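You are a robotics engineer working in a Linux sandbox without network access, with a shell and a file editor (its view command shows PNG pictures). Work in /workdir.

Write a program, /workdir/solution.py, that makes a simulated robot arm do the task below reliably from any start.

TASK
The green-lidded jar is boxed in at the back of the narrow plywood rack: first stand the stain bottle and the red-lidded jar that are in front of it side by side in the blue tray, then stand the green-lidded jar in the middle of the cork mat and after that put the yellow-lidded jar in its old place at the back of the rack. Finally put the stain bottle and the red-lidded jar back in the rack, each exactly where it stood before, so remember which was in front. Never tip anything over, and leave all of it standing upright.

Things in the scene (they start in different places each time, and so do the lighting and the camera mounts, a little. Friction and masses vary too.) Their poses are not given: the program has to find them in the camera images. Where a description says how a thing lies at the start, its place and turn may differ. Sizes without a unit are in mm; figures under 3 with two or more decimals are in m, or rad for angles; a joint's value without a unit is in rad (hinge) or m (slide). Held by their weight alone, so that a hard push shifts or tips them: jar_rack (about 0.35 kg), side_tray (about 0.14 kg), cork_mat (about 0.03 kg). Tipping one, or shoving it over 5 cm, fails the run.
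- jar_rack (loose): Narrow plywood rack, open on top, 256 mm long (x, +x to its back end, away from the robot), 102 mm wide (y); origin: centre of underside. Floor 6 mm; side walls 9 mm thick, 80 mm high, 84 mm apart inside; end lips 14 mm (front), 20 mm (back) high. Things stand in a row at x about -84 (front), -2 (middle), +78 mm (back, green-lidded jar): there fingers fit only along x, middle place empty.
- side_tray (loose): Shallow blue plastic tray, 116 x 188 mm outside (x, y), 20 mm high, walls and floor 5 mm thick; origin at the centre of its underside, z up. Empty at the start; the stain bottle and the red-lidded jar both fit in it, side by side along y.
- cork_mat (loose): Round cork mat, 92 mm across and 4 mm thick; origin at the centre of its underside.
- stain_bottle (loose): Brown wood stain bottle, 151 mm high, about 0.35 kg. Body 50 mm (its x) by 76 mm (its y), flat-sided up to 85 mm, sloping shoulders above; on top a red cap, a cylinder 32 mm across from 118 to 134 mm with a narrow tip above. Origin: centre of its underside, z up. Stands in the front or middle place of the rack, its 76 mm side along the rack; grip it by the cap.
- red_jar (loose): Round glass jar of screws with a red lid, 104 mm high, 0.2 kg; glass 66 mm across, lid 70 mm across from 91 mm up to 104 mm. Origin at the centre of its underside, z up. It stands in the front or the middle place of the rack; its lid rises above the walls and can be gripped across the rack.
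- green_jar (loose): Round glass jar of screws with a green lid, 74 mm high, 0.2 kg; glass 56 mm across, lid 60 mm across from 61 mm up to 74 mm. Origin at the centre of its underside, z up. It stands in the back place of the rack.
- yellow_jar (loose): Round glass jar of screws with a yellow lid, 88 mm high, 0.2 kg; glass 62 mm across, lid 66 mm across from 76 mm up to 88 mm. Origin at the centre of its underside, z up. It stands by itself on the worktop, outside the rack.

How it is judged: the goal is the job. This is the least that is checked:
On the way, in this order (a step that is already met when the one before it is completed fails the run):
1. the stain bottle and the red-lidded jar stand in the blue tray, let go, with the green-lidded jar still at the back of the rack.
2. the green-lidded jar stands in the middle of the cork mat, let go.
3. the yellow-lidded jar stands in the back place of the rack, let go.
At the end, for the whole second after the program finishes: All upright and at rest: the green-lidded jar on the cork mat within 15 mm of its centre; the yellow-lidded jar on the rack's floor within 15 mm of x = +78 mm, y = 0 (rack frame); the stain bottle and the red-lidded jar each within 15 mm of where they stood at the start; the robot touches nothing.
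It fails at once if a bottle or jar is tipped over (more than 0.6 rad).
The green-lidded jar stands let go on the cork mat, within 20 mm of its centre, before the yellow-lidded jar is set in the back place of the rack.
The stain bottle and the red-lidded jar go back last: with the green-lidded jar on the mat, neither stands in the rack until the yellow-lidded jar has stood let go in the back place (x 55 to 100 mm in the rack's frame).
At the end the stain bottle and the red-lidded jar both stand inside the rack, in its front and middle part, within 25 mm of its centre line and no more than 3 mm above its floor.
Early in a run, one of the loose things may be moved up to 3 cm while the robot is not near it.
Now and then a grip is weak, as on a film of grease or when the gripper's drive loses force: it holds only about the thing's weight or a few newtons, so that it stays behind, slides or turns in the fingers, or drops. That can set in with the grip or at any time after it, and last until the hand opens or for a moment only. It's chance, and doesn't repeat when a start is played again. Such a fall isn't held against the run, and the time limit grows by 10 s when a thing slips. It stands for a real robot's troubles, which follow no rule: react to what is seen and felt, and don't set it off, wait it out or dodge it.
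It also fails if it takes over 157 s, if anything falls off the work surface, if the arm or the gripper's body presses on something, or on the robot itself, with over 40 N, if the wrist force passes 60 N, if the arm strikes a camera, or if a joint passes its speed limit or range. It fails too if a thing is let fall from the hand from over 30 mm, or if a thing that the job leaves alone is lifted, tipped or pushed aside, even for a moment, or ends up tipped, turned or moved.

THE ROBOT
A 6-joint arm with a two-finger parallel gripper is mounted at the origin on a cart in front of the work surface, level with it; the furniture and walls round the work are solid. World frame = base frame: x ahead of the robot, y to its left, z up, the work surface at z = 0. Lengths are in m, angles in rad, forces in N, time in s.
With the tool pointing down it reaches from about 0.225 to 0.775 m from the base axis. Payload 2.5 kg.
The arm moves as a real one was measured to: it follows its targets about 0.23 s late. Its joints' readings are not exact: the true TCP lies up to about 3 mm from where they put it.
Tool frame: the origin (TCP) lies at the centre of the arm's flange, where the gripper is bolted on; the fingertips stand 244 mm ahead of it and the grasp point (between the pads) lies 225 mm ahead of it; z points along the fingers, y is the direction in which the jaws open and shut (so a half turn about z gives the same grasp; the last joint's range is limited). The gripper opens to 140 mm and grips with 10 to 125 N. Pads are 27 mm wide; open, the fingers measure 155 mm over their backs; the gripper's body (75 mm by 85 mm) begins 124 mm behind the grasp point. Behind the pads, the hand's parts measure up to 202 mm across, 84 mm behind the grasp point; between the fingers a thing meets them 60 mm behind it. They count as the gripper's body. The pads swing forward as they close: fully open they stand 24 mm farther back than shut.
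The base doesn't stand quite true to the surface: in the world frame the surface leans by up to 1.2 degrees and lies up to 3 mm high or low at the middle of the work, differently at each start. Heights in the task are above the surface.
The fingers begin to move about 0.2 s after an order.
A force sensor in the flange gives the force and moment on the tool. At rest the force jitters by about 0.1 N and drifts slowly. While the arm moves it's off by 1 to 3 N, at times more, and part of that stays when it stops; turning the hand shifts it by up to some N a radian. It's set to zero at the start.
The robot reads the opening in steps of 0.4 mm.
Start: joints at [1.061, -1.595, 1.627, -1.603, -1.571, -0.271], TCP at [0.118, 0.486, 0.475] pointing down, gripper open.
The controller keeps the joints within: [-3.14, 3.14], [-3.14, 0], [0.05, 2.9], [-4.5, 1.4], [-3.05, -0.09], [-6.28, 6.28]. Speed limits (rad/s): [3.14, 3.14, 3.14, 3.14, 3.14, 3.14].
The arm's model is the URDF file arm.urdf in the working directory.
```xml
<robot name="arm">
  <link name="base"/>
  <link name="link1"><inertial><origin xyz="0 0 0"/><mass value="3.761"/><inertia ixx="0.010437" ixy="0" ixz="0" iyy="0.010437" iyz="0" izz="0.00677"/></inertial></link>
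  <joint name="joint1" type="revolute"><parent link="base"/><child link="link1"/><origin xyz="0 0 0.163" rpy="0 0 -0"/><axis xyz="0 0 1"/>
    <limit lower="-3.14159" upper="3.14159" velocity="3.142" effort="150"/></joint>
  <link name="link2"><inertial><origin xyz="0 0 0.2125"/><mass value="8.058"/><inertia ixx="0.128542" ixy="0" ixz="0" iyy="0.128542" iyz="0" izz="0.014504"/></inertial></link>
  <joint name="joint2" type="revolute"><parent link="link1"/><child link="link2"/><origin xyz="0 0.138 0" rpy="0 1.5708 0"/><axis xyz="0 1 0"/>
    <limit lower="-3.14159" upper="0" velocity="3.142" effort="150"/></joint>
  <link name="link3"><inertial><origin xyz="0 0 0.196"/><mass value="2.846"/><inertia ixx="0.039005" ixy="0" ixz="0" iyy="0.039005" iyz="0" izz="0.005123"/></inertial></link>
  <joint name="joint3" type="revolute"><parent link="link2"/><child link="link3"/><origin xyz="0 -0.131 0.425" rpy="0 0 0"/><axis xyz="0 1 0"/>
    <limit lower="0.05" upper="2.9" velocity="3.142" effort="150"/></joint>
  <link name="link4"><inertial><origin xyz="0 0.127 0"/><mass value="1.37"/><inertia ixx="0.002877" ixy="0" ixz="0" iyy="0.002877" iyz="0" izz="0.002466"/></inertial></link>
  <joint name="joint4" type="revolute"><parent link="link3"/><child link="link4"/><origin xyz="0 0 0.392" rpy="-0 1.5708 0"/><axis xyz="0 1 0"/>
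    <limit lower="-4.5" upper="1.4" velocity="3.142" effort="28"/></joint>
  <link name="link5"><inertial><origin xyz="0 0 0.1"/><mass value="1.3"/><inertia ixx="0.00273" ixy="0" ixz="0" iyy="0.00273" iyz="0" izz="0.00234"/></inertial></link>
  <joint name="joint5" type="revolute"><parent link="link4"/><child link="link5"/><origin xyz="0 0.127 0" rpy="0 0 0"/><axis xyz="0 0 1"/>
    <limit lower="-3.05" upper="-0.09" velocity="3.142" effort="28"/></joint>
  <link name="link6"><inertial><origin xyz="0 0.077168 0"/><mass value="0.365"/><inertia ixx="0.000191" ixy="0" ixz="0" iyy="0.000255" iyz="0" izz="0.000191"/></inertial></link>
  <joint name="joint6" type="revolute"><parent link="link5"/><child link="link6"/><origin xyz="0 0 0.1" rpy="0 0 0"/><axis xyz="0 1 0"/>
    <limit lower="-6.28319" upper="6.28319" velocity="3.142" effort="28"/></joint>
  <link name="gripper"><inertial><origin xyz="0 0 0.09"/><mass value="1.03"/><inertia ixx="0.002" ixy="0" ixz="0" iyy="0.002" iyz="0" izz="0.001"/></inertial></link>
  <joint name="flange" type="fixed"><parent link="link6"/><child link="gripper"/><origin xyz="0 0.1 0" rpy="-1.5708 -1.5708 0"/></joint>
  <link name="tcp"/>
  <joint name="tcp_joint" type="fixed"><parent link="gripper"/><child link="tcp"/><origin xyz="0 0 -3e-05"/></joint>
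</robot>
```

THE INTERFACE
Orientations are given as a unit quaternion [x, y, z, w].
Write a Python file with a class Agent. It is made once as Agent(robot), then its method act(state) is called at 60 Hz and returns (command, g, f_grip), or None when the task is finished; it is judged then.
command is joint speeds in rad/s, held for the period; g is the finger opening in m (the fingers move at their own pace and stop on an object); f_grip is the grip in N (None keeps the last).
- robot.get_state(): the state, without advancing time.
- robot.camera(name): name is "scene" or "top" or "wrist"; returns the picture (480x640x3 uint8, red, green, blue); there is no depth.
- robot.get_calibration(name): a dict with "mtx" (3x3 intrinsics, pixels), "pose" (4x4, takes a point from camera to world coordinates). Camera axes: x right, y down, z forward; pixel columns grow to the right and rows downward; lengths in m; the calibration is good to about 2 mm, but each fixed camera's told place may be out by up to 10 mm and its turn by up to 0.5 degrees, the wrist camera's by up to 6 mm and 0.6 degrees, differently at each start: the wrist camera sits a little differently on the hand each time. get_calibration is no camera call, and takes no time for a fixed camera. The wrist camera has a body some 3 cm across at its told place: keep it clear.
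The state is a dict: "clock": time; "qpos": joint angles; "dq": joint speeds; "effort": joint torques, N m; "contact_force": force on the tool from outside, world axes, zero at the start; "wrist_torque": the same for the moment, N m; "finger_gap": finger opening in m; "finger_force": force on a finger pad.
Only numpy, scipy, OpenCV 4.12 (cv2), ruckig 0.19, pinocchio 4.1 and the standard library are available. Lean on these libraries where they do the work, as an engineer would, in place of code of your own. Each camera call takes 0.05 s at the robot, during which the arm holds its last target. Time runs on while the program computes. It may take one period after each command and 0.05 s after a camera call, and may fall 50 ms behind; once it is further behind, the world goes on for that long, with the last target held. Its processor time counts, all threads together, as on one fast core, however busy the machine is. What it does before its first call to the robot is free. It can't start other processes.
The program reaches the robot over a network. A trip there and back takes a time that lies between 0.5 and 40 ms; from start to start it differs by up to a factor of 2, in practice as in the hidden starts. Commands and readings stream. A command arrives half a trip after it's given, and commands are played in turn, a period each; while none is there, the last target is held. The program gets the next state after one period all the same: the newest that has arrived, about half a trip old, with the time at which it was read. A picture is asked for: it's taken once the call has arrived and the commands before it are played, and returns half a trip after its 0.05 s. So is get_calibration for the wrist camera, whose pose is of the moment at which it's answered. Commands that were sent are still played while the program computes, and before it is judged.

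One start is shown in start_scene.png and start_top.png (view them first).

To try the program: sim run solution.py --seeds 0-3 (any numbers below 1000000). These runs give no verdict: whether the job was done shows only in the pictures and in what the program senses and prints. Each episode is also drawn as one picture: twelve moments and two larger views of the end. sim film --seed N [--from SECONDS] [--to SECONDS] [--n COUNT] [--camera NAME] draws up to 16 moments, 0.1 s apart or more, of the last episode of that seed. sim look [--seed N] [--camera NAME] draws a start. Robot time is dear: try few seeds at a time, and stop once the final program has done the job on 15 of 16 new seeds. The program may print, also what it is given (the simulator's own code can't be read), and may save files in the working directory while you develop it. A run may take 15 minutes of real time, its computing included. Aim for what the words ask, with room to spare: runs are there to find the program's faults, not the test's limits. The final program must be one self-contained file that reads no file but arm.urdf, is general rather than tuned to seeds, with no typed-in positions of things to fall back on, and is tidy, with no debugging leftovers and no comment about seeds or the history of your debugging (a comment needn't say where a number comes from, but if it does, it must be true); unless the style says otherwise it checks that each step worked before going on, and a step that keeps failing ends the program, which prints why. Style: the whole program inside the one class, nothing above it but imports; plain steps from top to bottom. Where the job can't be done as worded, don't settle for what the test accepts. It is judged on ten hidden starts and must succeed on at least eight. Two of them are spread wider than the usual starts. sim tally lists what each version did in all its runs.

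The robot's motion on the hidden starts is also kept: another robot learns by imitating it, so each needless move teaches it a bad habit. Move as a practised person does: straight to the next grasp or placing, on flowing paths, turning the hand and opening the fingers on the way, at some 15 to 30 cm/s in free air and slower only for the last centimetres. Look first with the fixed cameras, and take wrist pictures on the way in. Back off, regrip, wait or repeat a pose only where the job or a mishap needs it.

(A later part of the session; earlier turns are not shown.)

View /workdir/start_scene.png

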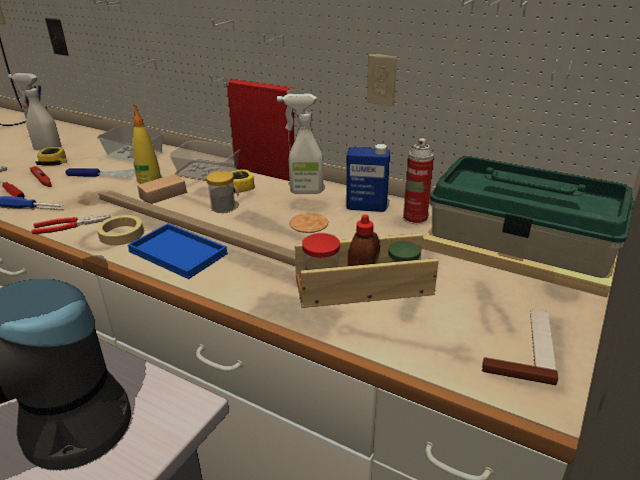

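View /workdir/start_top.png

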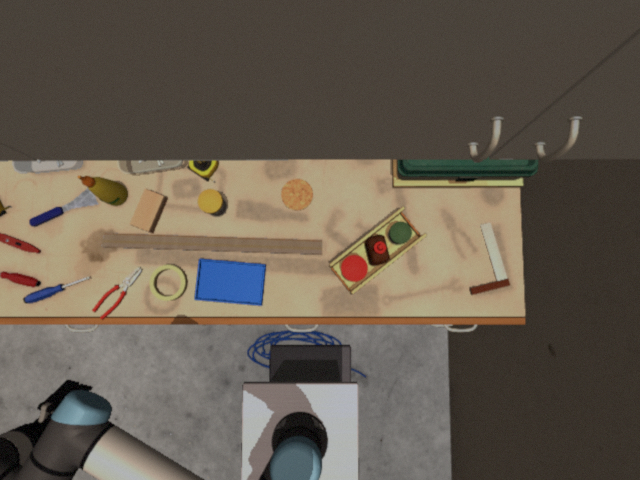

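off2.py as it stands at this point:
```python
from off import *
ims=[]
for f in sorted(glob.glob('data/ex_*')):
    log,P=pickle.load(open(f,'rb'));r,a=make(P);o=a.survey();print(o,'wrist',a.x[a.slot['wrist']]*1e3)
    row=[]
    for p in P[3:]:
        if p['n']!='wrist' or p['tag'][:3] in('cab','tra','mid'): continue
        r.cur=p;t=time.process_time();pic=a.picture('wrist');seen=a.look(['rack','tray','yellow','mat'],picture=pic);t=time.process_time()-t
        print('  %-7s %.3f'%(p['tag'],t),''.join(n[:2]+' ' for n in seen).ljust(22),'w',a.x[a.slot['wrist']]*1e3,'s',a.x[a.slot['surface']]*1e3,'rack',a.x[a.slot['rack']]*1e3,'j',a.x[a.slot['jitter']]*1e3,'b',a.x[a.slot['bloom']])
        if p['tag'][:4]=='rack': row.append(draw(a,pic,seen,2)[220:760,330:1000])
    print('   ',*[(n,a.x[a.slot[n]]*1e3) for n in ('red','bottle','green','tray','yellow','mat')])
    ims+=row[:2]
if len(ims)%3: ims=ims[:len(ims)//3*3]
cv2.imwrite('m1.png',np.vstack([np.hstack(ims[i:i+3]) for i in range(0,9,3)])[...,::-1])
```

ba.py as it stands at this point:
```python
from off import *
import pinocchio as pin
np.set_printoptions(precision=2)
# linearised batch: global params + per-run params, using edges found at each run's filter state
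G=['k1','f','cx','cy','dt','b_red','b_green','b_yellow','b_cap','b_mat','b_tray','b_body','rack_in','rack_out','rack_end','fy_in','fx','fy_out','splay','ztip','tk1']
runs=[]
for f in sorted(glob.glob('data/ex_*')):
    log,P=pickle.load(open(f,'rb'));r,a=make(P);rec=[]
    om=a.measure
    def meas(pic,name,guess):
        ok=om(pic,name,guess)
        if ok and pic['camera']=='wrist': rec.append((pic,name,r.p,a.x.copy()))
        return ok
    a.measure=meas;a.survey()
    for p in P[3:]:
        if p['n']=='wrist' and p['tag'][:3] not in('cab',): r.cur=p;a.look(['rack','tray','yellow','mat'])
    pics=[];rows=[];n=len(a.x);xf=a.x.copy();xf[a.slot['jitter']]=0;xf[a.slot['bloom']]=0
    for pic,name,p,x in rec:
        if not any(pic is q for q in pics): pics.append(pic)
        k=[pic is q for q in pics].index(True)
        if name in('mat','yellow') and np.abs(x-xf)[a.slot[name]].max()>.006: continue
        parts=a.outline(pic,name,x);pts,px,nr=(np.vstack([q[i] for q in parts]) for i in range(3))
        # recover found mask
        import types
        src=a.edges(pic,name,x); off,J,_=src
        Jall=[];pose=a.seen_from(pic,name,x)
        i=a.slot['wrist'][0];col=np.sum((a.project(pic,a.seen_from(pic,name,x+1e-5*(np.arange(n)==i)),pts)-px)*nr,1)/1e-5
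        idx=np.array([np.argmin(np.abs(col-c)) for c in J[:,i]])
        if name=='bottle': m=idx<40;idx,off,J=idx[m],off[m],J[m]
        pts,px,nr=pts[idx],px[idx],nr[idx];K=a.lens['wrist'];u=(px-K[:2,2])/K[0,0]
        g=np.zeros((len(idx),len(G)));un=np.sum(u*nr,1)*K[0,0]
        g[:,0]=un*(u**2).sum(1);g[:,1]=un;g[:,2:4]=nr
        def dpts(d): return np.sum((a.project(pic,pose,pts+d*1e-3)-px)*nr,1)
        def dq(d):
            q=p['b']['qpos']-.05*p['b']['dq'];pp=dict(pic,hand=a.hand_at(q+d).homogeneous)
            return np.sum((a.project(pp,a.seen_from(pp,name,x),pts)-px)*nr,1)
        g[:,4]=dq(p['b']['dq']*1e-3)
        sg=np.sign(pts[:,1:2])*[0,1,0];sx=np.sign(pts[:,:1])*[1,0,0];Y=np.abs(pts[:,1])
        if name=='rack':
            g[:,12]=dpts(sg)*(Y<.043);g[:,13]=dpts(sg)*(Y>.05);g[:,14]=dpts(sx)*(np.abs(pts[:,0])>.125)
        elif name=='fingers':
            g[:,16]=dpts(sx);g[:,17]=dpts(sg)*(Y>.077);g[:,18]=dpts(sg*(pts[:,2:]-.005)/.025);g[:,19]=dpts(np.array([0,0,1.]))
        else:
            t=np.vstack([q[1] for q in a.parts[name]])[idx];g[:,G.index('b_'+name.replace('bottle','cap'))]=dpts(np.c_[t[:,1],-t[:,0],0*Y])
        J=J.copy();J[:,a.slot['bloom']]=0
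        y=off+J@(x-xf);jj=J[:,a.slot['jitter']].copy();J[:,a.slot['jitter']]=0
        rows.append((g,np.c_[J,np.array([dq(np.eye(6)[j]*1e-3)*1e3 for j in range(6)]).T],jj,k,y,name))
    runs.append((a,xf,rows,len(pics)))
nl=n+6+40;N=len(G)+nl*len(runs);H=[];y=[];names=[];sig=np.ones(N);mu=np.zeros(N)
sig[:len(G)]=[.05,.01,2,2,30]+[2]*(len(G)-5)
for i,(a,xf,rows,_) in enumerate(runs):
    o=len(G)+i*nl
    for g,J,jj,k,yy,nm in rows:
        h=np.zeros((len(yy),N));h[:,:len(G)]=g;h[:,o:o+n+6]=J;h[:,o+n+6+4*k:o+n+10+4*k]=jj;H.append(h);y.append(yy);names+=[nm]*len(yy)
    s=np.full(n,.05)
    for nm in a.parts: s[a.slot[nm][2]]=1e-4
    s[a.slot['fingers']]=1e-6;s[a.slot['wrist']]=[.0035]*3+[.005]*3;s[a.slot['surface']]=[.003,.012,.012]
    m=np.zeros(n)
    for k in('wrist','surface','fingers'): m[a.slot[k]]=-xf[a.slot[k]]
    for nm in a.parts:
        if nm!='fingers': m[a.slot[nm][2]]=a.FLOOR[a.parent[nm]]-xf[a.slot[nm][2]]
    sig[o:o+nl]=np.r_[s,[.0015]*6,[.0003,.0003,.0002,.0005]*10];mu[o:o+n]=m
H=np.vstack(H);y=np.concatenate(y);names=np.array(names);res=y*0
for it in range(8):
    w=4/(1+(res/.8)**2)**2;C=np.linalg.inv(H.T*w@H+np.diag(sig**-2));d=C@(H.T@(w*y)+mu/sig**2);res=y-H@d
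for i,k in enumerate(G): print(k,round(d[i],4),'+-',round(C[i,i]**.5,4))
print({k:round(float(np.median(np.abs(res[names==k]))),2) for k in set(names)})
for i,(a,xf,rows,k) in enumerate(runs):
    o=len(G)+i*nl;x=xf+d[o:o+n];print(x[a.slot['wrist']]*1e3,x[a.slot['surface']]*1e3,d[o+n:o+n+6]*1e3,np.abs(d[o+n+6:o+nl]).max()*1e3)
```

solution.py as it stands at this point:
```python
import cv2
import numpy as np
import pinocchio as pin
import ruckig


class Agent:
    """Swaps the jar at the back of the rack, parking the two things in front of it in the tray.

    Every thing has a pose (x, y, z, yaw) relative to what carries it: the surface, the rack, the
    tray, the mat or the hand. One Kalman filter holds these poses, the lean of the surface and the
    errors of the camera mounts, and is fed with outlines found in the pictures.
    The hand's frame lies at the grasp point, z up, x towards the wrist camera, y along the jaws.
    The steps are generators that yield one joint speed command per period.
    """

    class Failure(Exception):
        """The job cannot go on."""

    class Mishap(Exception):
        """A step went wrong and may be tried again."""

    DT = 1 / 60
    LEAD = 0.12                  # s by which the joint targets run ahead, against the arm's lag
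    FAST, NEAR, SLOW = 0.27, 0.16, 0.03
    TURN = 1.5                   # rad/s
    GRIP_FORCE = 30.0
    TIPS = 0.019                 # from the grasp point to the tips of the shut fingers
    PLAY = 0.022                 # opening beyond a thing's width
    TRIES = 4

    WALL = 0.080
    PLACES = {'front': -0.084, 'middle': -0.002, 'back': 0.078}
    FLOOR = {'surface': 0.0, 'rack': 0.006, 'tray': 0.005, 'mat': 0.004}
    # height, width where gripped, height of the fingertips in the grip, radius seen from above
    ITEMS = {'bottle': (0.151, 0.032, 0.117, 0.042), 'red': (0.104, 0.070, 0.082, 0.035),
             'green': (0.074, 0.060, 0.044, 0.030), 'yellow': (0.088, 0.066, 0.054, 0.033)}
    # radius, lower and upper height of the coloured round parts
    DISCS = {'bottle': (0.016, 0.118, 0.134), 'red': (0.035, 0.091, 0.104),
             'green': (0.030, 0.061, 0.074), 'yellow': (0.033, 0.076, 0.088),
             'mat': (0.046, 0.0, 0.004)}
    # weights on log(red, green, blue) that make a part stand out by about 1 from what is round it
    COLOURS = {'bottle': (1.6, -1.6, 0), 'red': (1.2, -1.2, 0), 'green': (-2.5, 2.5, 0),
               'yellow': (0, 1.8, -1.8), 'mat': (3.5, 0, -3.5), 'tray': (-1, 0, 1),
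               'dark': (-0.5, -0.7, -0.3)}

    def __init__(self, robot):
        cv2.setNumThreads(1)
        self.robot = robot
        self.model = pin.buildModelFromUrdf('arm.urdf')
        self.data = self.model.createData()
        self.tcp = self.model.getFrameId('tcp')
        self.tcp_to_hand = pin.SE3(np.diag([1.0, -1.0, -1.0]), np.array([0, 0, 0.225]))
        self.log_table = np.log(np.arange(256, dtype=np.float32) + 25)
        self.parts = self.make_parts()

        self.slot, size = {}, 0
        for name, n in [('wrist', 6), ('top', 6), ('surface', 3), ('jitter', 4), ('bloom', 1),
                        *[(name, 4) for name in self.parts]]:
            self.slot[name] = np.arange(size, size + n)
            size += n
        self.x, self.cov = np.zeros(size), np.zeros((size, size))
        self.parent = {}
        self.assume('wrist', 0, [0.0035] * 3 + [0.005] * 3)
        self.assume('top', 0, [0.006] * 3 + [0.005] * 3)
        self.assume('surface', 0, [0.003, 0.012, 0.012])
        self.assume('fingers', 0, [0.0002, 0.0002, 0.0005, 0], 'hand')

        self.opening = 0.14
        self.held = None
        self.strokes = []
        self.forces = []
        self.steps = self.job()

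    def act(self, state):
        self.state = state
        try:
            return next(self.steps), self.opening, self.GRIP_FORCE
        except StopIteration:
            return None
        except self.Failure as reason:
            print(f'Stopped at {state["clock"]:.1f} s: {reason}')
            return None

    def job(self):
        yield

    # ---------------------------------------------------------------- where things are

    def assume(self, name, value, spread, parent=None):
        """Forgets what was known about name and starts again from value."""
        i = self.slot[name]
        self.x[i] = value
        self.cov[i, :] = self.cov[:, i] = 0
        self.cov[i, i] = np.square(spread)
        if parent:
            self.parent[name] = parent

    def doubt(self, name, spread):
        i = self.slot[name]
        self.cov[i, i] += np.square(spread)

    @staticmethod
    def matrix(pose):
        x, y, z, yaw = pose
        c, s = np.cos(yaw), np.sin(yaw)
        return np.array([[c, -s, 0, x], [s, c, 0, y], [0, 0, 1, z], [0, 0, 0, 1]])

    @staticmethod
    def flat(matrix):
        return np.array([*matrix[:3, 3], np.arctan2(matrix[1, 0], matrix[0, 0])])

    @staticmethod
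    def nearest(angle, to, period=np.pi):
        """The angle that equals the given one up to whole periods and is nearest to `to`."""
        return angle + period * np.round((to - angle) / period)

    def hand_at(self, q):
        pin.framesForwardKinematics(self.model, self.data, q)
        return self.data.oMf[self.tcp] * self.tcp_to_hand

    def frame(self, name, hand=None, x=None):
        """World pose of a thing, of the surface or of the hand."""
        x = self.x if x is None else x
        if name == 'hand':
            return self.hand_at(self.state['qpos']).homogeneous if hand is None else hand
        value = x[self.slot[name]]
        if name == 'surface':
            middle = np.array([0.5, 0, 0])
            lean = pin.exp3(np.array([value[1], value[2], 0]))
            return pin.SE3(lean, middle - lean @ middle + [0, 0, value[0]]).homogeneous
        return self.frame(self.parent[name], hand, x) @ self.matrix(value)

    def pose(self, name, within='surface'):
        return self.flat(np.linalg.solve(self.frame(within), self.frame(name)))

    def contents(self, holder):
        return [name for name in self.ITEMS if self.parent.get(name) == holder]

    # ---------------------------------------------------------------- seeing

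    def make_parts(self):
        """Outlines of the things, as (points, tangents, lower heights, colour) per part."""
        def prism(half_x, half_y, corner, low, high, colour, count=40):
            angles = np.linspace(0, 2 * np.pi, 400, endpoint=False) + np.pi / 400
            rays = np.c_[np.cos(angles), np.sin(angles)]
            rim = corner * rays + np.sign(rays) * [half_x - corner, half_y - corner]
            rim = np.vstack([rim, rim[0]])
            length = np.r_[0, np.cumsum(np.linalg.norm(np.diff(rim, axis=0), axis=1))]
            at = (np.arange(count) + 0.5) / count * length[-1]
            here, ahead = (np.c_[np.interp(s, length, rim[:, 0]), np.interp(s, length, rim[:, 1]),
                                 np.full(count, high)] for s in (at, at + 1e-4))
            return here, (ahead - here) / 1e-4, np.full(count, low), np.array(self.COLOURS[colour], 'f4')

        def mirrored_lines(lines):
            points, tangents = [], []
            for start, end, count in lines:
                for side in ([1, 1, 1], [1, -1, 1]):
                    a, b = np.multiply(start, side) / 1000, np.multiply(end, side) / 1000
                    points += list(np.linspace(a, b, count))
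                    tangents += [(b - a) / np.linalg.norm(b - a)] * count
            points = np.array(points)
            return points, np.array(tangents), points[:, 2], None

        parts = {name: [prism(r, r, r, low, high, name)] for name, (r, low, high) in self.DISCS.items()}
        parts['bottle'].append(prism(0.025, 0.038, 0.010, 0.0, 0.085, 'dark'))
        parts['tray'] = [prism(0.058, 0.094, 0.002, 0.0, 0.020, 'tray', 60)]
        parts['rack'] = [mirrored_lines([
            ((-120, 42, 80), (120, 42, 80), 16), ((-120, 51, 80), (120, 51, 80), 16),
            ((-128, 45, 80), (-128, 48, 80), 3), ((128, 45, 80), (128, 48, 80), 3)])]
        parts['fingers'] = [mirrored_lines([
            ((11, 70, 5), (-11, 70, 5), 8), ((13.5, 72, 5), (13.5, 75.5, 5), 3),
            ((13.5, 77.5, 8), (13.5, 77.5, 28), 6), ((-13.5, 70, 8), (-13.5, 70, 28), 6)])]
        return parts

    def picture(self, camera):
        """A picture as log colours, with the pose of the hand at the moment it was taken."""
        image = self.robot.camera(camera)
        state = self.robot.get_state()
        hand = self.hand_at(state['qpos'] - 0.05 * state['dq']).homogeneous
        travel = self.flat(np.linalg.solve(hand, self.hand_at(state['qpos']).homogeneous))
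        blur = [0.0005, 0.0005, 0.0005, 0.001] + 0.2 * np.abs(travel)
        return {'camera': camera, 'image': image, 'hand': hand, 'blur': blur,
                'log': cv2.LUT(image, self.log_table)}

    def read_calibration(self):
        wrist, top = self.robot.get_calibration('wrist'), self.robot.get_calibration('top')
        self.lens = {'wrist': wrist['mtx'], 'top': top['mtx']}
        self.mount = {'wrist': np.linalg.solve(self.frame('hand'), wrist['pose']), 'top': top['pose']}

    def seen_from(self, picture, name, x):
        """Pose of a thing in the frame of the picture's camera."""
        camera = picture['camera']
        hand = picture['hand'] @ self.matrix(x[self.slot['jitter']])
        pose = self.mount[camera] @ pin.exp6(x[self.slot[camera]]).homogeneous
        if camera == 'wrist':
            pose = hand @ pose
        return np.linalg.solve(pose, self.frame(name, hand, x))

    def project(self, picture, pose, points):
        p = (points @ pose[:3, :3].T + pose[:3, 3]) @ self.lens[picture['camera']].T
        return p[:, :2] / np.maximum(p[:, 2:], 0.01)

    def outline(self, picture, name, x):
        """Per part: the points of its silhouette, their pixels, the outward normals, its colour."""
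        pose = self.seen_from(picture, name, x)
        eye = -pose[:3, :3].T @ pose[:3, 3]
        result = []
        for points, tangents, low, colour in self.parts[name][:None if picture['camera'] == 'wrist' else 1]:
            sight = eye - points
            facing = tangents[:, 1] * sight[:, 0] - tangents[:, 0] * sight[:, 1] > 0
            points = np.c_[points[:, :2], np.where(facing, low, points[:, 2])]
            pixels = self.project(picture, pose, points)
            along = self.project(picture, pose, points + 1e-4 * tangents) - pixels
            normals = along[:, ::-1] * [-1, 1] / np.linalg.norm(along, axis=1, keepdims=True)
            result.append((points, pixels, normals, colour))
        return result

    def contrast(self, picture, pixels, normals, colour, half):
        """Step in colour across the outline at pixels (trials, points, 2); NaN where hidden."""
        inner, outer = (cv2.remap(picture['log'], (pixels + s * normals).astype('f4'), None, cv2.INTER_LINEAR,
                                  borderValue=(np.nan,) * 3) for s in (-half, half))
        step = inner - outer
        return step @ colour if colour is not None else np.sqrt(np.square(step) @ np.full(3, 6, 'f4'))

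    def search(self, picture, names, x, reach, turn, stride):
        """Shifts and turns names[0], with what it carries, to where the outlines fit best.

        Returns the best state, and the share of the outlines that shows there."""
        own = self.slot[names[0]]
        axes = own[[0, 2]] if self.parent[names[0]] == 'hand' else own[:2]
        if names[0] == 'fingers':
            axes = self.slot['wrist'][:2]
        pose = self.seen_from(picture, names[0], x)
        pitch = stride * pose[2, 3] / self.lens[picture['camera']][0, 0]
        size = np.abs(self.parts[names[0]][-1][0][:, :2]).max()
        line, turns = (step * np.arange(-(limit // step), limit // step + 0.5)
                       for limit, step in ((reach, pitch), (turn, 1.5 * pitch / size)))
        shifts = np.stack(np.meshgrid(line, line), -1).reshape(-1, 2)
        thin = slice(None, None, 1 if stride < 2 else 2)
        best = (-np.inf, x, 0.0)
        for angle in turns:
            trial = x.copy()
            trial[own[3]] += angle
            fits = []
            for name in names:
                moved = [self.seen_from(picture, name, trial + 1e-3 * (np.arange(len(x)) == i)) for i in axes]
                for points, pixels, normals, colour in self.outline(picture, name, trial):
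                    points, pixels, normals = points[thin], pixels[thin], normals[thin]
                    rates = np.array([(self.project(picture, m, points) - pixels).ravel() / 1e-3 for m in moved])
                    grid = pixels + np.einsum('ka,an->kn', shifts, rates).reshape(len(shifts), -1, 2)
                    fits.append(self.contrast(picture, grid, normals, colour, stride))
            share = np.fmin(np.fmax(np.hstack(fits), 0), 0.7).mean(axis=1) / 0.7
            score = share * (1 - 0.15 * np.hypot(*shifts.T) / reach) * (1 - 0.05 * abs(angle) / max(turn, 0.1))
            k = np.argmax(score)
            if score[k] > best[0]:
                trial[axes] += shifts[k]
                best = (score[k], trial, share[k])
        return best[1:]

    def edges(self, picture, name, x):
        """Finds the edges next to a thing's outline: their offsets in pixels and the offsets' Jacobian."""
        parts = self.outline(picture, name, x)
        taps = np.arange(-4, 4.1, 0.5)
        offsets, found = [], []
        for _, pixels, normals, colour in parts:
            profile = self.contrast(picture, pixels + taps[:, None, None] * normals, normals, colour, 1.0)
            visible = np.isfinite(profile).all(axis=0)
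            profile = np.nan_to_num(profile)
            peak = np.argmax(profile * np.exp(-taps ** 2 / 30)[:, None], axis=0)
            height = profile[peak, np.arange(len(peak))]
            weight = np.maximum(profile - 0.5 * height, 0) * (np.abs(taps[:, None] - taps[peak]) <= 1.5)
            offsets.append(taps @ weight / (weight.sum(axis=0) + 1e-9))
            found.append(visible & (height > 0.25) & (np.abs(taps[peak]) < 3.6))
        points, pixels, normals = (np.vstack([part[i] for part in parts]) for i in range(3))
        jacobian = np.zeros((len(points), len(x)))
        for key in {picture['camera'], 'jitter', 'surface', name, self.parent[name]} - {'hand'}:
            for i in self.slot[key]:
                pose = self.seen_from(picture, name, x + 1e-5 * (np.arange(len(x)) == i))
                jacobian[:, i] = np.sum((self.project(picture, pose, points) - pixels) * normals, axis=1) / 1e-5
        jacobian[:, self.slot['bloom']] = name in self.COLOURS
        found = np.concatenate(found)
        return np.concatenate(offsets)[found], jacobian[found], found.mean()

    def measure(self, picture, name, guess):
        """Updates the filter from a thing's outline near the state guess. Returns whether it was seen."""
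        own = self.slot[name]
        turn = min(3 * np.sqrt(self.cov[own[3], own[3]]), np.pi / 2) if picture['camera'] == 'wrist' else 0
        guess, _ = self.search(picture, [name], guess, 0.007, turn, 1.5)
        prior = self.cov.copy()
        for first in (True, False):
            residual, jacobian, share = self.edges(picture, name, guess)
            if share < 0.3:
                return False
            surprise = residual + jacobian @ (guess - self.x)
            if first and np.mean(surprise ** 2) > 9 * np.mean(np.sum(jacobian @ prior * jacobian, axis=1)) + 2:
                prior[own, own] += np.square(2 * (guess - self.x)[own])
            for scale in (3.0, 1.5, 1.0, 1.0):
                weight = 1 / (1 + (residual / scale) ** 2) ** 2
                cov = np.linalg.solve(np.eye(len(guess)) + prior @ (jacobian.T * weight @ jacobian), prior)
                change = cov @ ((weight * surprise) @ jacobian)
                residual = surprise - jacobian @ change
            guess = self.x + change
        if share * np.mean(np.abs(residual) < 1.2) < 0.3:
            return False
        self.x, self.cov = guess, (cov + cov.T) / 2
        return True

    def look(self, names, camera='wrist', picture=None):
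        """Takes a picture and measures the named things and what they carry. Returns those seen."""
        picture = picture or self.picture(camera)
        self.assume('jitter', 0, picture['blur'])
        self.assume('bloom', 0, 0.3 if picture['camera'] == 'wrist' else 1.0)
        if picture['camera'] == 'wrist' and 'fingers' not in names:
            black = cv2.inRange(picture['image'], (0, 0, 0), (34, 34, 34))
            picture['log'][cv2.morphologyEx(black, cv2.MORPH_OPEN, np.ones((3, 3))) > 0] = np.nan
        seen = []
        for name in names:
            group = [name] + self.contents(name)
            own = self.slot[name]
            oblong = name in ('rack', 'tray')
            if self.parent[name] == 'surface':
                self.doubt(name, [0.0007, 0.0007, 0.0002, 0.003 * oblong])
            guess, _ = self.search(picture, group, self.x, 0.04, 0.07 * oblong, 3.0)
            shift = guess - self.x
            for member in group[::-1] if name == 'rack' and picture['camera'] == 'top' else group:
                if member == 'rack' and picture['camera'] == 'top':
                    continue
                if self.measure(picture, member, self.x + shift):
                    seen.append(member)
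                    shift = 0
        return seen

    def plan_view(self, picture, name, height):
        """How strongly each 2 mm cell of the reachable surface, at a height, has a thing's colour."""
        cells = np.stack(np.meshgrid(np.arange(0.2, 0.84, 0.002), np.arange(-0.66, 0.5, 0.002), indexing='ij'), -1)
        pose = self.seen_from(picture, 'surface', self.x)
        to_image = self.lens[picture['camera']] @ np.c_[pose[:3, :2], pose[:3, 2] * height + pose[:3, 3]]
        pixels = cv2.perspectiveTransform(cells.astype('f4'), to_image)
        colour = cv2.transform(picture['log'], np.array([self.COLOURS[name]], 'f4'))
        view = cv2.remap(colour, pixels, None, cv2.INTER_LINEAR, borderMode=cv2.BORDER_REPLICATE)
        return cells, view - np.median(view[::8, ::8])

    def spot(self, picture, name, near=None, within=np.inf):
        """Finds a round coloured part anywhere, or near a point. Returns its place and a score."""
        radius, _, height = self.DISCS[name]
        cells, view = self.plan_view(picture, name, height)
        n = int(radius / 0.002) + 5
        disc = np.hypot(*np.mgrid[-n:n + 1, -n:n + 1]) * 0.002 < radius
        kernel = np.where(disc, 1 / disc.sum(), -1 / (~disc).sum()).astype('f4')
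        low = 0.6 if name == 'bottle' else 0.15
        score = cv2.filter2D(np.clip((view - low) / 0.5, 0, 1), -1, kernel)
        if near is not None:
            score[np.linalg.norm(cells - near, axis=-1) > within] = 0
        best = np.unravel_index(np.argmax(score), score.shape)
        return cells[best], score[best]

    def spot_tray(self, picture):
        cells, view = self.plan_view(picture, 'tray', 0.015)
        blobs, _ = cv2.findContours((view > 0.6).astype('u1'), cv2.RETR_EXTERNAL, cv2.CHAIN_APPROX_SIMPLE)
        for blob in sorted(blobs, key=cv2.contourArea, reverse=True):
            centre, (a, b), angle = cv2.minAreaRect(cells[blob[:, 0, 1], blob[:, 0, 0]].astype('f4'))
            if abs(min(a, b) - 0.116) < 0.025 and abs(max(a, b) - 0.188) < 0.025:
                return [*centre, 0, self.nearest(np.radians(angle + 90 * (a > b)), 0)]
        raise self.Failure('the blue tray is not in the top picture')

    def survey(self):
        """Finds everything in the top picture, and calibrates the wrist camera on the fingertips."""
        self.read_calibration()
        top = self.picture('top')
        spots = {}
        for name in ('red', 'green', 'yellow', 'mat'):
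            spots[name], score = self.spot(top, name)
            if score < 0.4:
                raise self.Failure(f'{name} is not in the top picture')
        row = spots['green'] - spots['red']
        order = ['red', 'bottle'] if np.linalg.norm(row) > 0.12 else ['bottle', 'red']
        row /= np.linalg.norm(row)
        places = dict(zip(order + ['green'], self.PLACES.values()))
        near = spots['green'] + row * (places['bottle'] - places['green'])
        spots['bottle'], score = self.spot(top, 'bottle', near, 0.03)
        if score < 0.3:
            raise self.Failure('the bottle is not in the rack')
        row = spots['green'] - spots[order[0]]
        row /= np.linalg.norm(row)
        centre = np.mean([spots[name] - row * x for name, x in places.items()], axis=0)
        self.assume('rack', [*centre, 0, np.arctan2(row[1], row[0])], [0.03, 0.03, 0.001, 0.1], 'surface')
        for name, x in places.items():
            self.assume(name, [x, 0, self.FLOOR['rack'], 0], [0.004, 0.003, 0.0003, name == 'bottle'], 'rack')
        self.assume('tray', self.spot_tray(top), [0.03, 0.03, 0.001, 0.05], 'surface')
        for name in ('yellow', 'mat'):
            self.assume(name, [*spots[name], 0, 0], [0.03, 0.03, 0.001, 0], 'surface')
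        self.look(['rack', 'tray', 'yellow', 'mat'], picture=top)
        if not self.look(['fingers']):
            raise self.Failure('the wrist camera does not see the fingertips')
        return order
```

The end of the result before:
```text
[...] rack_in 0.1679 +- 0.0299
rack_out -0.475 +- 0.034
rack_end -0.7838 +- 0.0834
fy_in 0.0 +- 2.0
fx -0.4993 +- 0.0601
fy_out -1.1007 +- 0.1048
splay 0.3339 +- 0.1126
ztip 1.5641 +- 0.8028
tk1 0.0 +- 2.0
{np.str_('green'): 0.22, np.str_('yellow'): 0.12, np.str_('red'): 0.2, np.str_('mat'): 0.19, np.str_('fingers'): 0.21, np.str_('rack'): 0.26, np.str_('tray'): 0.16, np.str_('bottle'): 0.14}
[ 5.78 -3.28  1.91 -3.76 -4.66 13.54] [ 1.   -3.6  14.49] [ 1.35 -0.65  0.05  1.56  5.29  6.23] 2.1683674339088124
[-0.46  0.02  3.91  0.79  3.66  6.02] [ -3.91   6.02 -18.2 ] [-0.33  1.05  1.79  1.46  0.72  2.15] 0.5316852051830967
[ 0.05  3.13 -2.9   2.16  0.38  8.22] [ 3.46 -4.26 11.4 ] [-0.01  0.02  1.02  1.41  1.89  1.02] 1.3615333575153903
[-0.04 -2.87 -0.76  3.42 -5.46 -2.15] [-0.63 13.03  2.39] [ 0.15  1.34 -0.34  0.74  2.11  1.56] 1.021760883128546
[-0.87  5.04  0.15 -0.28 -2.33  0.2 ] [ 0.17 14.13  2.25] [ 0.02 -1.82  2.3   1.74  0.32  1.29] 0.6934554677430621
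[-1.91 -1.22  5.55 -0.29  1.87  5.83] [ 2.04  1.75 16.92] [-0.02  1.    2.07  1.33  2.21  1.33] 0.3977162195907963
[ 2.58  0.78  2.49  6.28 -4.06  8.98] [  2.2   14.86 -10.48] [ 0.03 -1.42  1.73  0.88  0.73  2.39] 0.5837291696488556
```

```bash
cd /workdir; sed -i 's/sig\[:len(G)\]=\[.05,.01,2,2,30\]/sig[:len(G)]=[1e-6,1e-6,1e-6,1e-6,30]/' ba.py; python ba.py | tr '\n' ';' | cut -c1-1700
```

```text
k1 -0.0 +- 0.0;f -0.0 +- 0.0;cx 0.0 +- 0.0;cy 0.0 +- 0.0;dt -2.1959 +- 0.2213;b_red -0.6226 +- 0.0252;b_green -0.8654 +- 0.03;b_yellow -0.6562 +- 0.0345;b_cap -0.389 +- 0.0185;b_mat -0.8089 +- 0.0418;b_tray -0.6058 +- 0.036;b_body 0.0 +- 2.0;rack_in 0.153 +- 0.0293;rack_out -0.4697 +- 0.0334;rack_end -0.837 +- 0.0812;fy_in 0.0 +- 2.0;fx -0.4524 +- 0.0602;fy_out -1.0984 +- 0.1052;splay 0.4716 +- 0.1101;ztip 1.541 +- 0.8019;tk1 0.0 +- 2.0;{np.str_('bottle'): 0.15, np.str_('yellow'): 0.12, np.str_('green'): 0.23, np.str_('fingers'): 0.23, np.str_('mat'): 0.19, np.str_('tray'): 0.16, np.str_('red'): 0.2, np.str_('rack'): 0.26};[ 5.82 -3.01  0.51 -0.8  -5.46 13.61] [ 0.18 -4.52 18.16] [ 1.09 -0.49 -0.42  0.88  4.88  5.54] 1.8741273128100657;[-0.82 -0.04  2.59  2.13  4.56  5.97] [ -4.99   6.2  -15.62] [-0.35  2.04  1.77  1.42 -0.03  2.34] 0.58362477999533;[-0.37  3.16 -4.22  3.82  1.49  7.94] [ 2.64 -3.68 16.31] [-0.01  0.62  1.17  1.53  1.6   0.97] 1.423323842517872;[-0.43 -2.91 -2.11  4.76 -4.54 -2.44] [-1.41 13.37  5.  ] [ 0.15  1.39 -0.15  0.82  1.78  1.41] 0.9583500256024249;[-1.38  4.81 -1.18  0.12 -1.   -0.32] [-0.88 14.13  4.52] [ 0.05 -1.07  2.22  1.9   0.39  1.14] 0.5923360388803769;[-2.28 -1.26  4.22  1.16  2.78  5.79] [ 0.98  2.09 19.62] [0.03 2.08 1.89 1.27 1.59 1.67] 0.5276921385503341;[ 2.13  0.58  1.16  6.84 -2.95  8.5 ] [ 1.1  15.04 -8.37] [ 0.06 -0.63  1.86  1.18  0.76  2.29] 0.6135840099789365;
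```

```bash
cd /workdir; python - <<'E'
s=open('solution.py').read()
def rep(a,b,n=1):
    global s
    assert s.count(a)>=1,a
    s=s.replace(a,b)
rep("'bottle': (0.151, 0.032, 0.117, 0.042)","'bottle': (0.151, 0.032, 0.119, 0.042)")
rep("""    # radius, lower and upper height of the coloured round parts
    DISCS = {'bottle': (0.016, 0.118, 0.134), 'red': (0.035, 0.091, 0.104),
             'green': (0.030, 0.061, 0.074), 'yellow': (0.033, 0.076, 0.088),
             'mat': (0.046, 0.0, 0.004)}""","""    # radius as it shows in the pictures, lower and upper height of the coloured round parts
    DISCS = {'bottle': (0.0156, 0.118, 0.134), 'red': (0.0344, 0.091, 0.104),
             'green': (0.0292, 0.061, 0.074), 'yellow': (0.0324, 0.076, 0.088),
             'mat': (0.0452, 0.0, 0.004)}""")
rep("prism(0.025, 0.038, 0.010,","prism(0.0245, 0.0375, 0.010,")
rep("prism(0.058, 0.094,","prism(0.0574, 0.0934,")
rep("""((-120, 42, 80), (120, 42, 80), 16), ((-120, 51, 80), (120, 51, 80), 16),
            ((-128, 45, 80), (-128, 48, 80), 3), ((128, 45, 80), (128, 48, 80), 3)""","""((-120, 42.2, 80), (120, 42.2, 80), 20), ((-120, 50.5, 80), (120, 50.5, 80), 20),
            ((-127.2, 45, 80), (-127.2, 48, 80), 3), ((127.2, 45, 80), (127.2, 48, 80), 3)""")
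rep("""((11, 70, 5), (-11, 70, 5), 8), ((13.5, 72, 5), (13.5, 75.5, 5), 3),
            ((13.5, 77.5, 8), (13.5, 77.5, 28), 6), ((-13.5, 70, 8), (-13.5, 70, 28), 6)""","""((11, 70, 6), (-11, 70, 6), 8), ((13, 72, 6), (13, 75, 6), 3),
            ((13, 76.5, 9), (13, 76.8, 29), 6), ((-13, 70.1, 9), (-13, 70.4, 29), 6)""")
rep("0.05 * state['dq']","0.052 * state['dq']")
rep("""        for points, tangents, low, colour in self.parts[name][:None if picture['camera'] == 'wrist' else 1]:""",
"""        for points, tangents, low, colour in self.parts_in(picture, name):""")
rep('''    def outline(self, picture''','''    def parts_in(self, picture, name):
        """The bottle's body, which tells its turn, is used only close up, while it is being handled."""
        return self.parts[name] if picture['camera'] == 'wrist' and name == self.busy_with else self.parts[name][:1]

    def outline(self, picture''')
rep("""        turn = min(3 * np.sqrt(self.cov[own[3], own[3]]), np.pi / 2) if picture['camera'] == 'wrist' else 0
""","""        oblong = name in ('rack', 'tray') or len(self.parts_in(picture, name)) > 1
        turn = oblong * min(3 * np.sqrt(self.cov[own[3], own[3]]), np.pi / 2)
""")
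rep("""        prior = self.cov.copy()
""","""        prior, needed = self.cov.copy(), 0.3
""")
rep("""                prior[own, own] += np.square(2 * (guess - self.x)[own])
""","""                prior[own, own] += np.square(2 * (guess - self.x)[own])  # it has moved
                needed = 0.45
""")
rep("< 1.2) < 0.3:","< 1.2) < needed:")
rep("""            own = self.slot[name]
            oblong = name in ('rack', 'tray')
""","""            oblong = name in ('rack', 'tray')
""")
rep("""            for member in group[::-1] if name == 'rack' and picture['camera'] == 'top' else group:
                if member == 'rack' and picture['camera'] == 'top':
                    continue
""","""            for member in group:
                if member == 'rack' and picture['camera'] == 'top':  # its walls are too thin from there
                    continue
""")
rep("""        self.held = None
        self.strokes = []
        self.forces = []
""","""        self.busy_with = None
        self.held = None
        self.strokes = []
        self.pushes = deque(maxlen=30)
""")
rep("import cv2\n","from collections import deque\n\nimport cv2\n")
rep("""    TIPS = 0.019                 # from the grasp point to the tips of the shut fingers
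""","""    MARGIN = 0.017               # kept above whatever is passed over
    CLUTTER = 0.040              # height allowed for the tools lying on the worktop
""")
rep("""        self.state = state
        try:""","""        self.state = state
        self.pushes.append(state['contact_force'][2])
        try:""")
rep("""    def job(self):
        yield
""",'''    # ---------------------------------------------------------------- the job

    def job(self):
        self.q = np.array(self.state['qpos'])
        self.halt(self.hand_at(self.q))
        front, middle = self.survey()
        far_side = 0.044 * np.sign(self.pose('rack', 'tray')[1]) * -1

        yield from self.move(front, 'tray', (0, far_side))
        yield from self.move(middle, 'tray', (0, -far_side))
        yield from self.move('green', 'mat', (0, 0))
        yield from self.move('yellow', 'rack', (self.PLACES['back'], 0))
        yield from self.move(middle, 'rack', (self.home[middle], 0))
        yield from self.move(front, 'rack', (self.home[front], 0))

        self.go(z=self.ITEMS['bottle'][0] + 0.05)
        yield from self.finish()
        yield from self.pause(0.2)

    def move(self, name, holder, place):
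        """Stands a thing at a place on a holder, starting again from wherever a mishap leaves it."""
        self.busy_with = name
        for _ in range(self.TRIES):
            try:
                yield from self.pick(name)
                yield from self.put(name, holder, place)
            except self.Mishap as mishap:
                print(f'{self.state["clock"]:.1f} s, {name}: {mishap}')
                yield from self.find_again(name)
            if self.parent[name] == holder and np.linalg.norm(self.pose(name, holder)[:2] - place) < 0.009:
                return
        raise self.Failure(f'{name} could not be stood on the {holder} in {self.TRIES} tries')

    def pick(self, name):
        """Grips a thing and lifts it clear of where it stood."""
        width = self.ITEMS[name][1]
        holder = self.parent[name]

        def look():
            if name == 'bottle':
                self.doubt(name, [0, 0, 0, 0.05 if holder == 'tray' else 0.5])
            return self.look([name if holder == 'surface' else holder])

        seen = yield from self.travel(lambda: self.grasp_pose(name), look, width + self.PLAY)
        if name not in seen:
            raise self.Mishap('not seen where it should stand')
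        stood = self.pose(name, holder)[:2]
        if holder == 'rack':
            self.home.setdefault(name, stood[0])

        self.go(*self.grasp_pose(name), speed=self.NEAR)
        if (yield from self.feel(8.0, left=0.05)):
            raise self.Mishap('the fingers struck something')
        self.opening = width - 0.008
        yield from self.pause(0.2)
        if holder == 'rack':  # the arm hides nothing else from here, and things may have been moved
            self.look([other for other in ('tray', 'mat', 'yellow') if self.parent[other] == 'surface'], 'top')
        yield from self.wait(lambda: self.state['finger_force'] > 0.6 * self.GRIP_FORCE, 0.5)
        if abs(self.state['finger_gap'] - width) > 0.004:
            raise self.Mishap('the fingers did not close on it')
        in_hand = self.pose(name, 'hand') * [1, 0, 1, 1]
        self.assume(name, in_hand, [0.001, 0.0003, 0.001, 0.04 * (name == 'bottle')], 'hand')
        self.held = name

        clear = self.clear_height(self.place_now(), self.place_now())
        self.go(z=clear + self.MARGIN, speed=self.NEAR)
        yield from self.wait(lambda: self.place_now()[2] > clear - 0.012)
        self.look([name])
        if self.pose(name, 'hand')[2] < in_hand[2] - 0.005:
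            yield from self.set_down(name, holder, stood, self.aim[3])
            raise self.Mishap('slid in the fingers, so it was put back')

    def put(self, name, holder, place):
        """Carries the held thing to a place and stands it there, aiming anew if it lands on an edge."""
        def target():
            return self.release_pose(name, holder, place)

        def look():
            if name == 'bottle':
                self.doubt(name, [0, 0, 0, 0.08])
            return self.look([name, holder])

        for _ in range(self.TRIES):
            seen = yield from self.travel(target, look, self.opening)
            if holder == 'rack' and holder not in seen:
                print(f'{self.state["clock"]:.1f} s, {name}: the rack is not seen clearly')
            elif (yield from self.set_down(name, holder, place, target()[3])):
                return
            self.doubt(holder, [0.003, 0.003, 0, 0.02 * (holder != 'mat')])
        raise self.Failure(f'{name} does not go down onto the {holder}')

    def set_down(self, name, holder, place, yaw):
        """Lowers the held thing until it stands, lets go and checks it. False if something is in the way."""
        x, y, z, yaw = self.release_pose(name, holder, place, yaw)
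        stages = [(0.007, self.NEAR)]
        if name == 'bottle' and holder == 'rack':  # only 4 mm to spare on each side: ease it in
            rim = self.WALL - self.FLOOR['rack']
            stages = [(rim + 0.004, self.NEAR), (rim - 0.006, 1.5 * self.SLOW)] + stages
        for above, speed in stages:
            if z + above < self.aim[2]:
                self.go(x, y, z + above, yaw, speed)
                if (yield from self.feel(8.0, left=0.17)) and self.place_now()[2] > z + 0.006:
                    print(f'{self.state["clock"]:.1f} s, {name}: struck something on the way down')
                    return False
        self.go(x, y, z - 0.005, yaw, self.SLOW)
        yield from self.feel(4.0)

        height, width = self.ITEMS[name][:2]
        stands = self.pose(name, holder)
        stands[2] = self.FLOOR[holder]
        self.assume(name, stands, [0.0015, 0.0015, 0.0003, 0.03 * (name == 'bottle')], holder)
        self.held, self.opening = None, width + self.PLAY
        yield from self.wait(lambda: self.state['finger_gap'] > width + 0.008, 1.5)
        top = stands[2] + height + self.reach(self.opening)
        self.go(z=top + self.MARGIN, speed=self.NEAR)
        yield from self.wait(lambda: self.place_now()[2] > top - 0.008)
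        if name not in self.look([name if holder == 'surface' else holder]):
            raise self.Mishap('not seen standing where it was let go')
        return True

    def find_again(self, name):
        """After a mishap: opens the hand, looks from above and works out what the thing stands on."""
        near = self.pose(name)[:2]
        self.held, self.opening = None, self.ITEMS[name][1] + self.PLAY
        self.halt()
        yield from self.wait(lambda: self.state['finger_gap'] > self.opening - 0.008, 1.0)
        self.go(z=0.205, speed=self.NEAR)
        yield from self.finish(0.2)
        back = -np.array([np.cos(self.aim[3]), np.sin(self.aim[3])])
        for offset in (0, 0.04 * back, 0.06 * back[::-1] * [1, -1]):
            self.go(*near + offset)
            yield from self.finish()
            yield from self.pause(0.3)
            picture = self.picture('wrist')
            place, score = self.spot(picture, name, near, 0.2)
            if score < 0.55:
                continue
            yaw = self.pose(name)[3]
            self.assume(name, [*place, 0, yaw], [0.01, 0.01, 0.004, name == 'bottle'], 'surface')
            if name not in self.look([name], picture=picture):
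                continue
            for holder, half_size in (('rack', (0.128, 0.042)), ('tray', (0.053, 0.089)), ('mat', (0.035, 0.035))):
                self.doubt(holder, [0.003, 0.003, 0, 0.03 * (holder != 'mat')])
                stands = self.pose(name, holder)
                if np.all(np.abs(stands[:2]) < half_size):
                    stands[2] = self.FLOOR[holder]
                    self.assume(name, stands, [0.003, 0.003, 0.002, 0.1 * (name == 'bottle')], holder)
                    self.look([holder], picture=picture)
                    break
            return
        raise self.Failure(f'{name} is not to be seen standing upright')

    # ---------------------------------------------------------------- where the hand should be

    @staticmethod
    def reach(opening):
        """From the grasp point down to the fingertips, which draw back as the jaws open."""
        return 0.019 - 0.024 * (opening / 0.14) ** 2.4

    def obstacles(self):
        """Circles (name, centre, radius, top) that cover the standing things and the rack."""
        circles = []
        for name, (height, _, _, radius) in self.ITEMS.items():
            if name != self.held:
                pose = self.pose(name)
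                circles.append((name, pose[:2], radius, pose[2] + height))
        rack = self.matrix(self.pose('rack'))
        for x in np.linspace(-0.1, 0.1, 5):
            circles.append(('rack', (rack @ [x, 0, 0, 1])[:2], 0.058, self.WALL))
        return circles

    def clear_height(self, start, end):
        """Height of the grasp point at which the fingers, or what they hold, just pass from start to end."""
        start, way = start[:2], end[:2] - start[:2]
        own = self.ITEMS[self.held][3] + 0.02 if self.held else 0.07
        tops = [self.CLUTTER]
        for name, centre, radius, top in self.obstacles():
            share = np.clip((centre - start) @ way / (way @ way + 1e-9), 0, 1)
            beside = self.held and name != 'rack' and not 0 < share < 1
            if not beside and np.linalg.norm(start + share * way - centre) < own + radius:
                tops.append(top)
        return max(tops) + (-self.pose(self.held, 'hand')[2] if self.held else self.reach(self.opening))

    def hand_yaw(self, name, holder, point):
        """The way to turn the hand for a thing at a point, with the wrist camera on the robot's side."""
        if holder == 'rack':
            across = self.nearest(self.pose('rack')[3] + np.pi, np.pi, 2 * np.pi)
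            return across if name in ('bottle', 'red') else self.nearest(across + np.pi / 2, np.pi)
        if holder == 'tray':
            return self.nearest(self.pose('tray')[3] + np.pi / 2, 0.6 * np.pi)
        # In the open the jaws lie along the worktop, turned no further than the neighbours demand.
        yaws = np.pi + np.radians(np.arange(-90, 91, 3))
        room = np.full(len(yaws), 0.008)
        for other, centre, radius, _ in self.obstacles():
            if other != name:
                dx, dy = centre - point
                local = np.abs([dx * np.cos(yaws) + dy * np.sin(yaws), dy * np.cos(yaws) - dx * np.sin(yaws)])
                room = np.minimum(room, np.hypot(*np.maximum(local - [[0.018], [0.065]], 0)) - radius)
        return yaws[np.argmax(room - 0.001 * np.abs(yaws - np.pi) - 0.0002 * np.abs(yaws - self.aim[3]))]

    def grasp_pose(self, name):
        x, y, z, turn = self.pose(name)
        _, width, tips, _ = self.ITEMS[name]
        yaw = self.hand_yaw(name, self.parent[name], (x, y))
        if name == 'bottle':
            yaw = self.nearest(turn, yaw, np.pi / 2)
        return np.array([x, y, z + tips + self.reach(width), yaw])

    def release_pose(self, name, holder, place, yaw=None):
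        """The pose of the hand at which the held thing stands at a place; the bottle is set square."""
        spot = np.array([*place, self.FLOOR[holder], 1])
        if holder != 'surface':
            spot = self.matrix(self.pose(holder)) @ spot
        in_hand = self.pose(name, 'hand')
        if yaw is None:
            yaw = self.hand_yaw(name, holder, spot[:2])
            if name == 'bottle':
                yaw -= self.nearest(in_hand[3], 0, np.pi / 2)
        return np.array([*(spot[:3] - self.matrix([0, 0, 0, yaw])[:3, :3] @ in_hand[:3]), yaw])

    # ---------------------------------------------------------------- moving

    def travel(self, target, look, opening):
        """Rises, crosses over and comes in above target(), looking twice on the way in.

        Returns what the last look saw, with the hand still gliding into place."""
        def distance():
            return np.linalg.norm(self.place_now()[:2] - self.aim[:2])

        def re_aim():
            x, y, _, yaw = target()
            self.go(x, y, max(self.aim[2], self.clear_height(self.place_now(), target()) + self.MARGIN), yaw)

        start, end = self.place_now(), target()
        self.go(z=max(self.aim[2], self.clear_height(start, end) + self.MARGIN))
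        first = start + (end - start) * min(1, 0.04 / (np.linalg.norm((end - start)[:2]) + 1e-9))
        leave = self.clear_height(start, first)
        yield from self.wait(lambda: self.place_now()[2] > leave)
        self.opening = opening
        self.go(*end[:2], yaw=end[3])
        while distance() > 0.09:
            low = self.clear_height(self.place_now(), end) + self.MARGIN
            if low < self.aim[2] - 0.01:
                self.go(z=low, speed=self.FAST * min(1, (self.aim[2] - low) / distance()))
            yield from self.pause(0.05)
        look()
        re_aim()
        yield from self.finish(0.22)
        seen = look()
        yield from self.finish(0.2)
        return seen

    def place_now(self):
        """Where the planned path has the hand at this moment, relative to the surface."""
        return self.aim - self.to_go[:4]

    def go(self, x=None, y=None, z=None, yaw=None, speed=FAST):
        """Adds a straight rest-to-rest stroke to those under way; their overlap rounds the corners."""
        self.aim = np.array([old if new is None else new for old, new in zip(self.aim, (x, y, z, yaw))])
        goal = np.r_[(self.frame('surface') @ [*self.aim[:3], 1])[:3], self.aim[3], self.x[self.slot['surface'][1:]]]
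        change, self.goal = goal - self.goal, goal
        length, angle = np.linalg.norm(change[:3]) + 1e-6, np.linalg.norm(change[3:]) + 1e-6
        limits = ruckig.InputParameter(1)
        limits.current_position, limits.target_position = [0.0], [1.0]
        limits.max_velocity = [min(speed / length, self.TURN / angle, 20)]
        limits.max_acceleration = [min(0.9 / length, 4 / angle, 200)]
        limits.max_jerk = [min(6 / length, 25 / angle, 2000)]
        profile = ruckig.Trajectory(1)
        ruckig.Ruckig(1).calculate(limits, profile)
        self.strokes.append({'change': change, 'profile': profile, 'time': 0.0})
        self.to_go = self.to_go + change

    def halt(self, hand=None):
        """Drops the strokes under way and holds the given pose, or else the last one ordered."""
        hand = hand or self.hand_at(self.q)
        self.strokes, self.to_go = [], np.zeros(6)
        self.aim = self.flat(np.linalg.solve(self.frame('surface'), hand.homogeneous))
        self.aim[3] = self.nearest(self.aim[3], np.pi, 2 * np.pi)
        lean = pin.log3(hand.rotation @ self.matrix(self.aim)[:3, :3].T)
        self.goal = np.r_[hand.translation, self.aim[3], lean[:2]]

    def command(self):
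        """Advances the strokes by one period and returns the joint speeds that follow them."""
        self.to_go, rate = np.zeros(6), np.zeros(6)
        self.strokes = [s for s in self.strokes if s['time'] < s['profile'].duration]
        for stroke in self.strokes:
            stroke['time'] += self.DT
            (done,), (pace,), _ = stroke['profile'].at_time(stroke['time'])
            self.to_go += (1 - done) * stroke['change']
            rate += pace * stroke['change']
        pose = self.goal - self.to_go + self.LEAD * rate
        turn = pin.exp3(np.array([*pose[4:], 0])) @ self.matrix(pose[:4])[:3, :3]
        tcp = pin.SE3(turn, pose[:3]) * self.tcp_to_hand.inverse()
        q = self.q
        for _ in range(3):
            jacobian = pin.computeFrameJacobian(self.model, self.data, q, self.tcp)
            error = pin.log6((self.hand_at(q) * self.tcp_to_hand.inverse()).actInv(tcp)).vector
            q = q + np.linalg.solve(jacobian.T @ jacobian + 1e-6 * np.eye(6), jacobian.T @ error)
        if np.any(q < self.model.lowerPositionLimit + 0.1) or np.any(q > self.model.upperPositionLimit - 0.1):
            raise self.Failure('the place is out of reach')
        speeds = (q - self.q) / self.DT
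        speeds /= max(1, np.abs(speeds).max() / 2.7)
        self.q = self.q + speeds * self.DT
        return speeds

    def wait(self, done, limit=10.0):
        """Keeps the arm going until done() or the limit, watching that a held thing stays in the fingers."""
        for _ in range(round(limit / self.DT)):
            if done():
                return True
            yield self.command()
            if self.held and self.state['finger_gap'] < self.ITEMS[self.held][1] - 0.005:
                raise self.Mishap('slipped out of the fingers')
        return False

    def pause(self, seconds):
        yield from self.wait(lambda: False, seconds)

    def time_left(self):
        return max([s['profile'].duration - s['time'] for s in self.strokes] + [0])

    def finish(self, left=0.0):
        yield from self.wait(lambda: self.time_left() <= left)

    def feel(self, force, left=0.0):
        """Like finish, but stops at once, and says so, if the upward force rises by that much."""
        def pressed():
            pushes = np.array(self.pushes)
            return pushes[-2:].mean() - np.median(pushes) > force

        yield from self.wait(lambda: pressed() or self.time_left() <= left)
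        if pressed():
            self.halt(self.hand_at(self.state['qpos']))
            return True
        return False
''')
rep("        self.busy_with = None\n","        self.home = {}\n        self.busy_with = None\n")
open('solution.py','w').write(s)
E
cat > mkdev.py <<'E'
import sys
s=open('solution.py').read().replace('class Agent:','class Base:')
s+='''

import pickle,time,os
class Agent(Base):
    def __init__(s,robot):
        super().__init__(robot); s.L=[]; s.P=[]; s.last=None; s.tag=time.time_ns()
        np.set_printoptions(precision=1,suppress=True,linewidth=170)
    def act(s,st):
        try: r=super().act(st)
        except Exception:
            import traceback; print(traceback.format_exc()); r=None
        if r is None:
            print('tag',s.tag,'final',*[(n,s.parent[n],s.x[s.slot[n]]*1e3) for n in s.ITEMS],{k:round(v*1e3,1) for k,v in s.home.items()},'surf',s.x[s.slot['surface']]*1e3)
            pickle.dump((s.L,s.P,s.lens,s.mount),open('data/run_%d.pkl'%s.tag,'wb'))
        else: s.L.append(np.r_[st['clock'],s.pose('hand'),s.place_now(),st['contact_force'],st['finger_gap'],st['finger_force'],s.opening,st['wrist_torque'],r[0]])
        return r
    def look(s,names,camera='wrist',picture=None):
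        picture=picture or s.picture(camera); pre=(s.x.copy(),s.cov.copy(),dict(s.parent))
        seen=super().look(names,picture=picture)
        s.P.append(dict(t=s.state['clock'],names=names,seen=seen,pre=pre,x=s.x.copy(),busy=s.busy_with,held=s.held,pic={k:v for k,v in picture.items() if k!='log'}))
        return seen
    def feel(s,force,left=0.0):
        r=yield from super().feel(force,left)
        if s.held and (r or left==0): print('  %.1f touch'%s.state['clock'],s.held,r,'bottom %.1f'%(s.pose(s.held)[2]*1e3),'inhand',s.pose(s.held,'hand')*1e3)
        return r
'''
if len(sys.argv)>1: s+=open(sys.argv[1]).read()
open('dev.py','w').write(s)
E
cat > probe.txt <<'E'
    def job(s):
        s.q=np.array(s.state['qpos']); s.halt(s.hand_at(s.q)); front,middle=s.survey()
        yield from s.move('bottle','tray',(0,0))
        p=s.pose('bottle'); yaw=s.aim[3]
        for d in (0,np.pi/2):
            s.opening=0.125; s.go(p[0],p[1],0.18,yaw+d); yield from s.finish()
            s.go(z=0.107-0.008,speed=.08); yield from s.feel(8)
            s.opening=0.03; yield from s.pause(1.2); print('gap',d,s.state['finger_gap'],s.state['finger_force']); s.look([])
            s.opening=0.125; yield from s.pause(.8); s.go(z=.19); yield from s.finish(); yield from s.pause(.3)
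            s.doubt('bottle',[0,0,0,.3]); s.look(['tray']); print(s.pose('bottle','tray')*1e3)
E
sed -i 's/z=0.107-0.008/z=0.094/' probe.txt
python off2.py | grep -c rack; python mkdev.py probe.txt; sim run dev.py --seeds 1
```

```text
48
seed 1: ran (21.0 s, 0.11 s of it while the program computed)
  peaks (forces smoothed over 0.04 s; joint_speed as a share of its limit): {'wrist_N': 38.48, 'joint_speed': 0.47}
  printed:
      8.0 touch bottle True bottom 5.1 inhand [   0.5    0.  -137.6 3139.7]
    gap 0 0.073416 29.63376662145663
    [   -0.6    -0.1     5.  -1575.3]
    gap 1.5707963267948966 0.048279 31.060925535857677
    [   -0.4     0.      5.2 -1562. ]
    tag 1799222090576260461 final ('bottle', 'tray', array([   -0.4,     0. ,     5.2, -1562. ])) ('red', 'rack', array([-2.2,  0.2,  5.9,  0. ])) ('green', 'rack', array([78.3,  0.4,  6. ,  0. ])) ('yellow', 'surface', array([618.3, 189.7,  -0. ,   0. ])) {'bottle': np.float64(-83.9)} surf [-0.1 -4.8 17. ]
seed 1 drawn, picture: /workdir/pics/film_20_1.png
1 run
```

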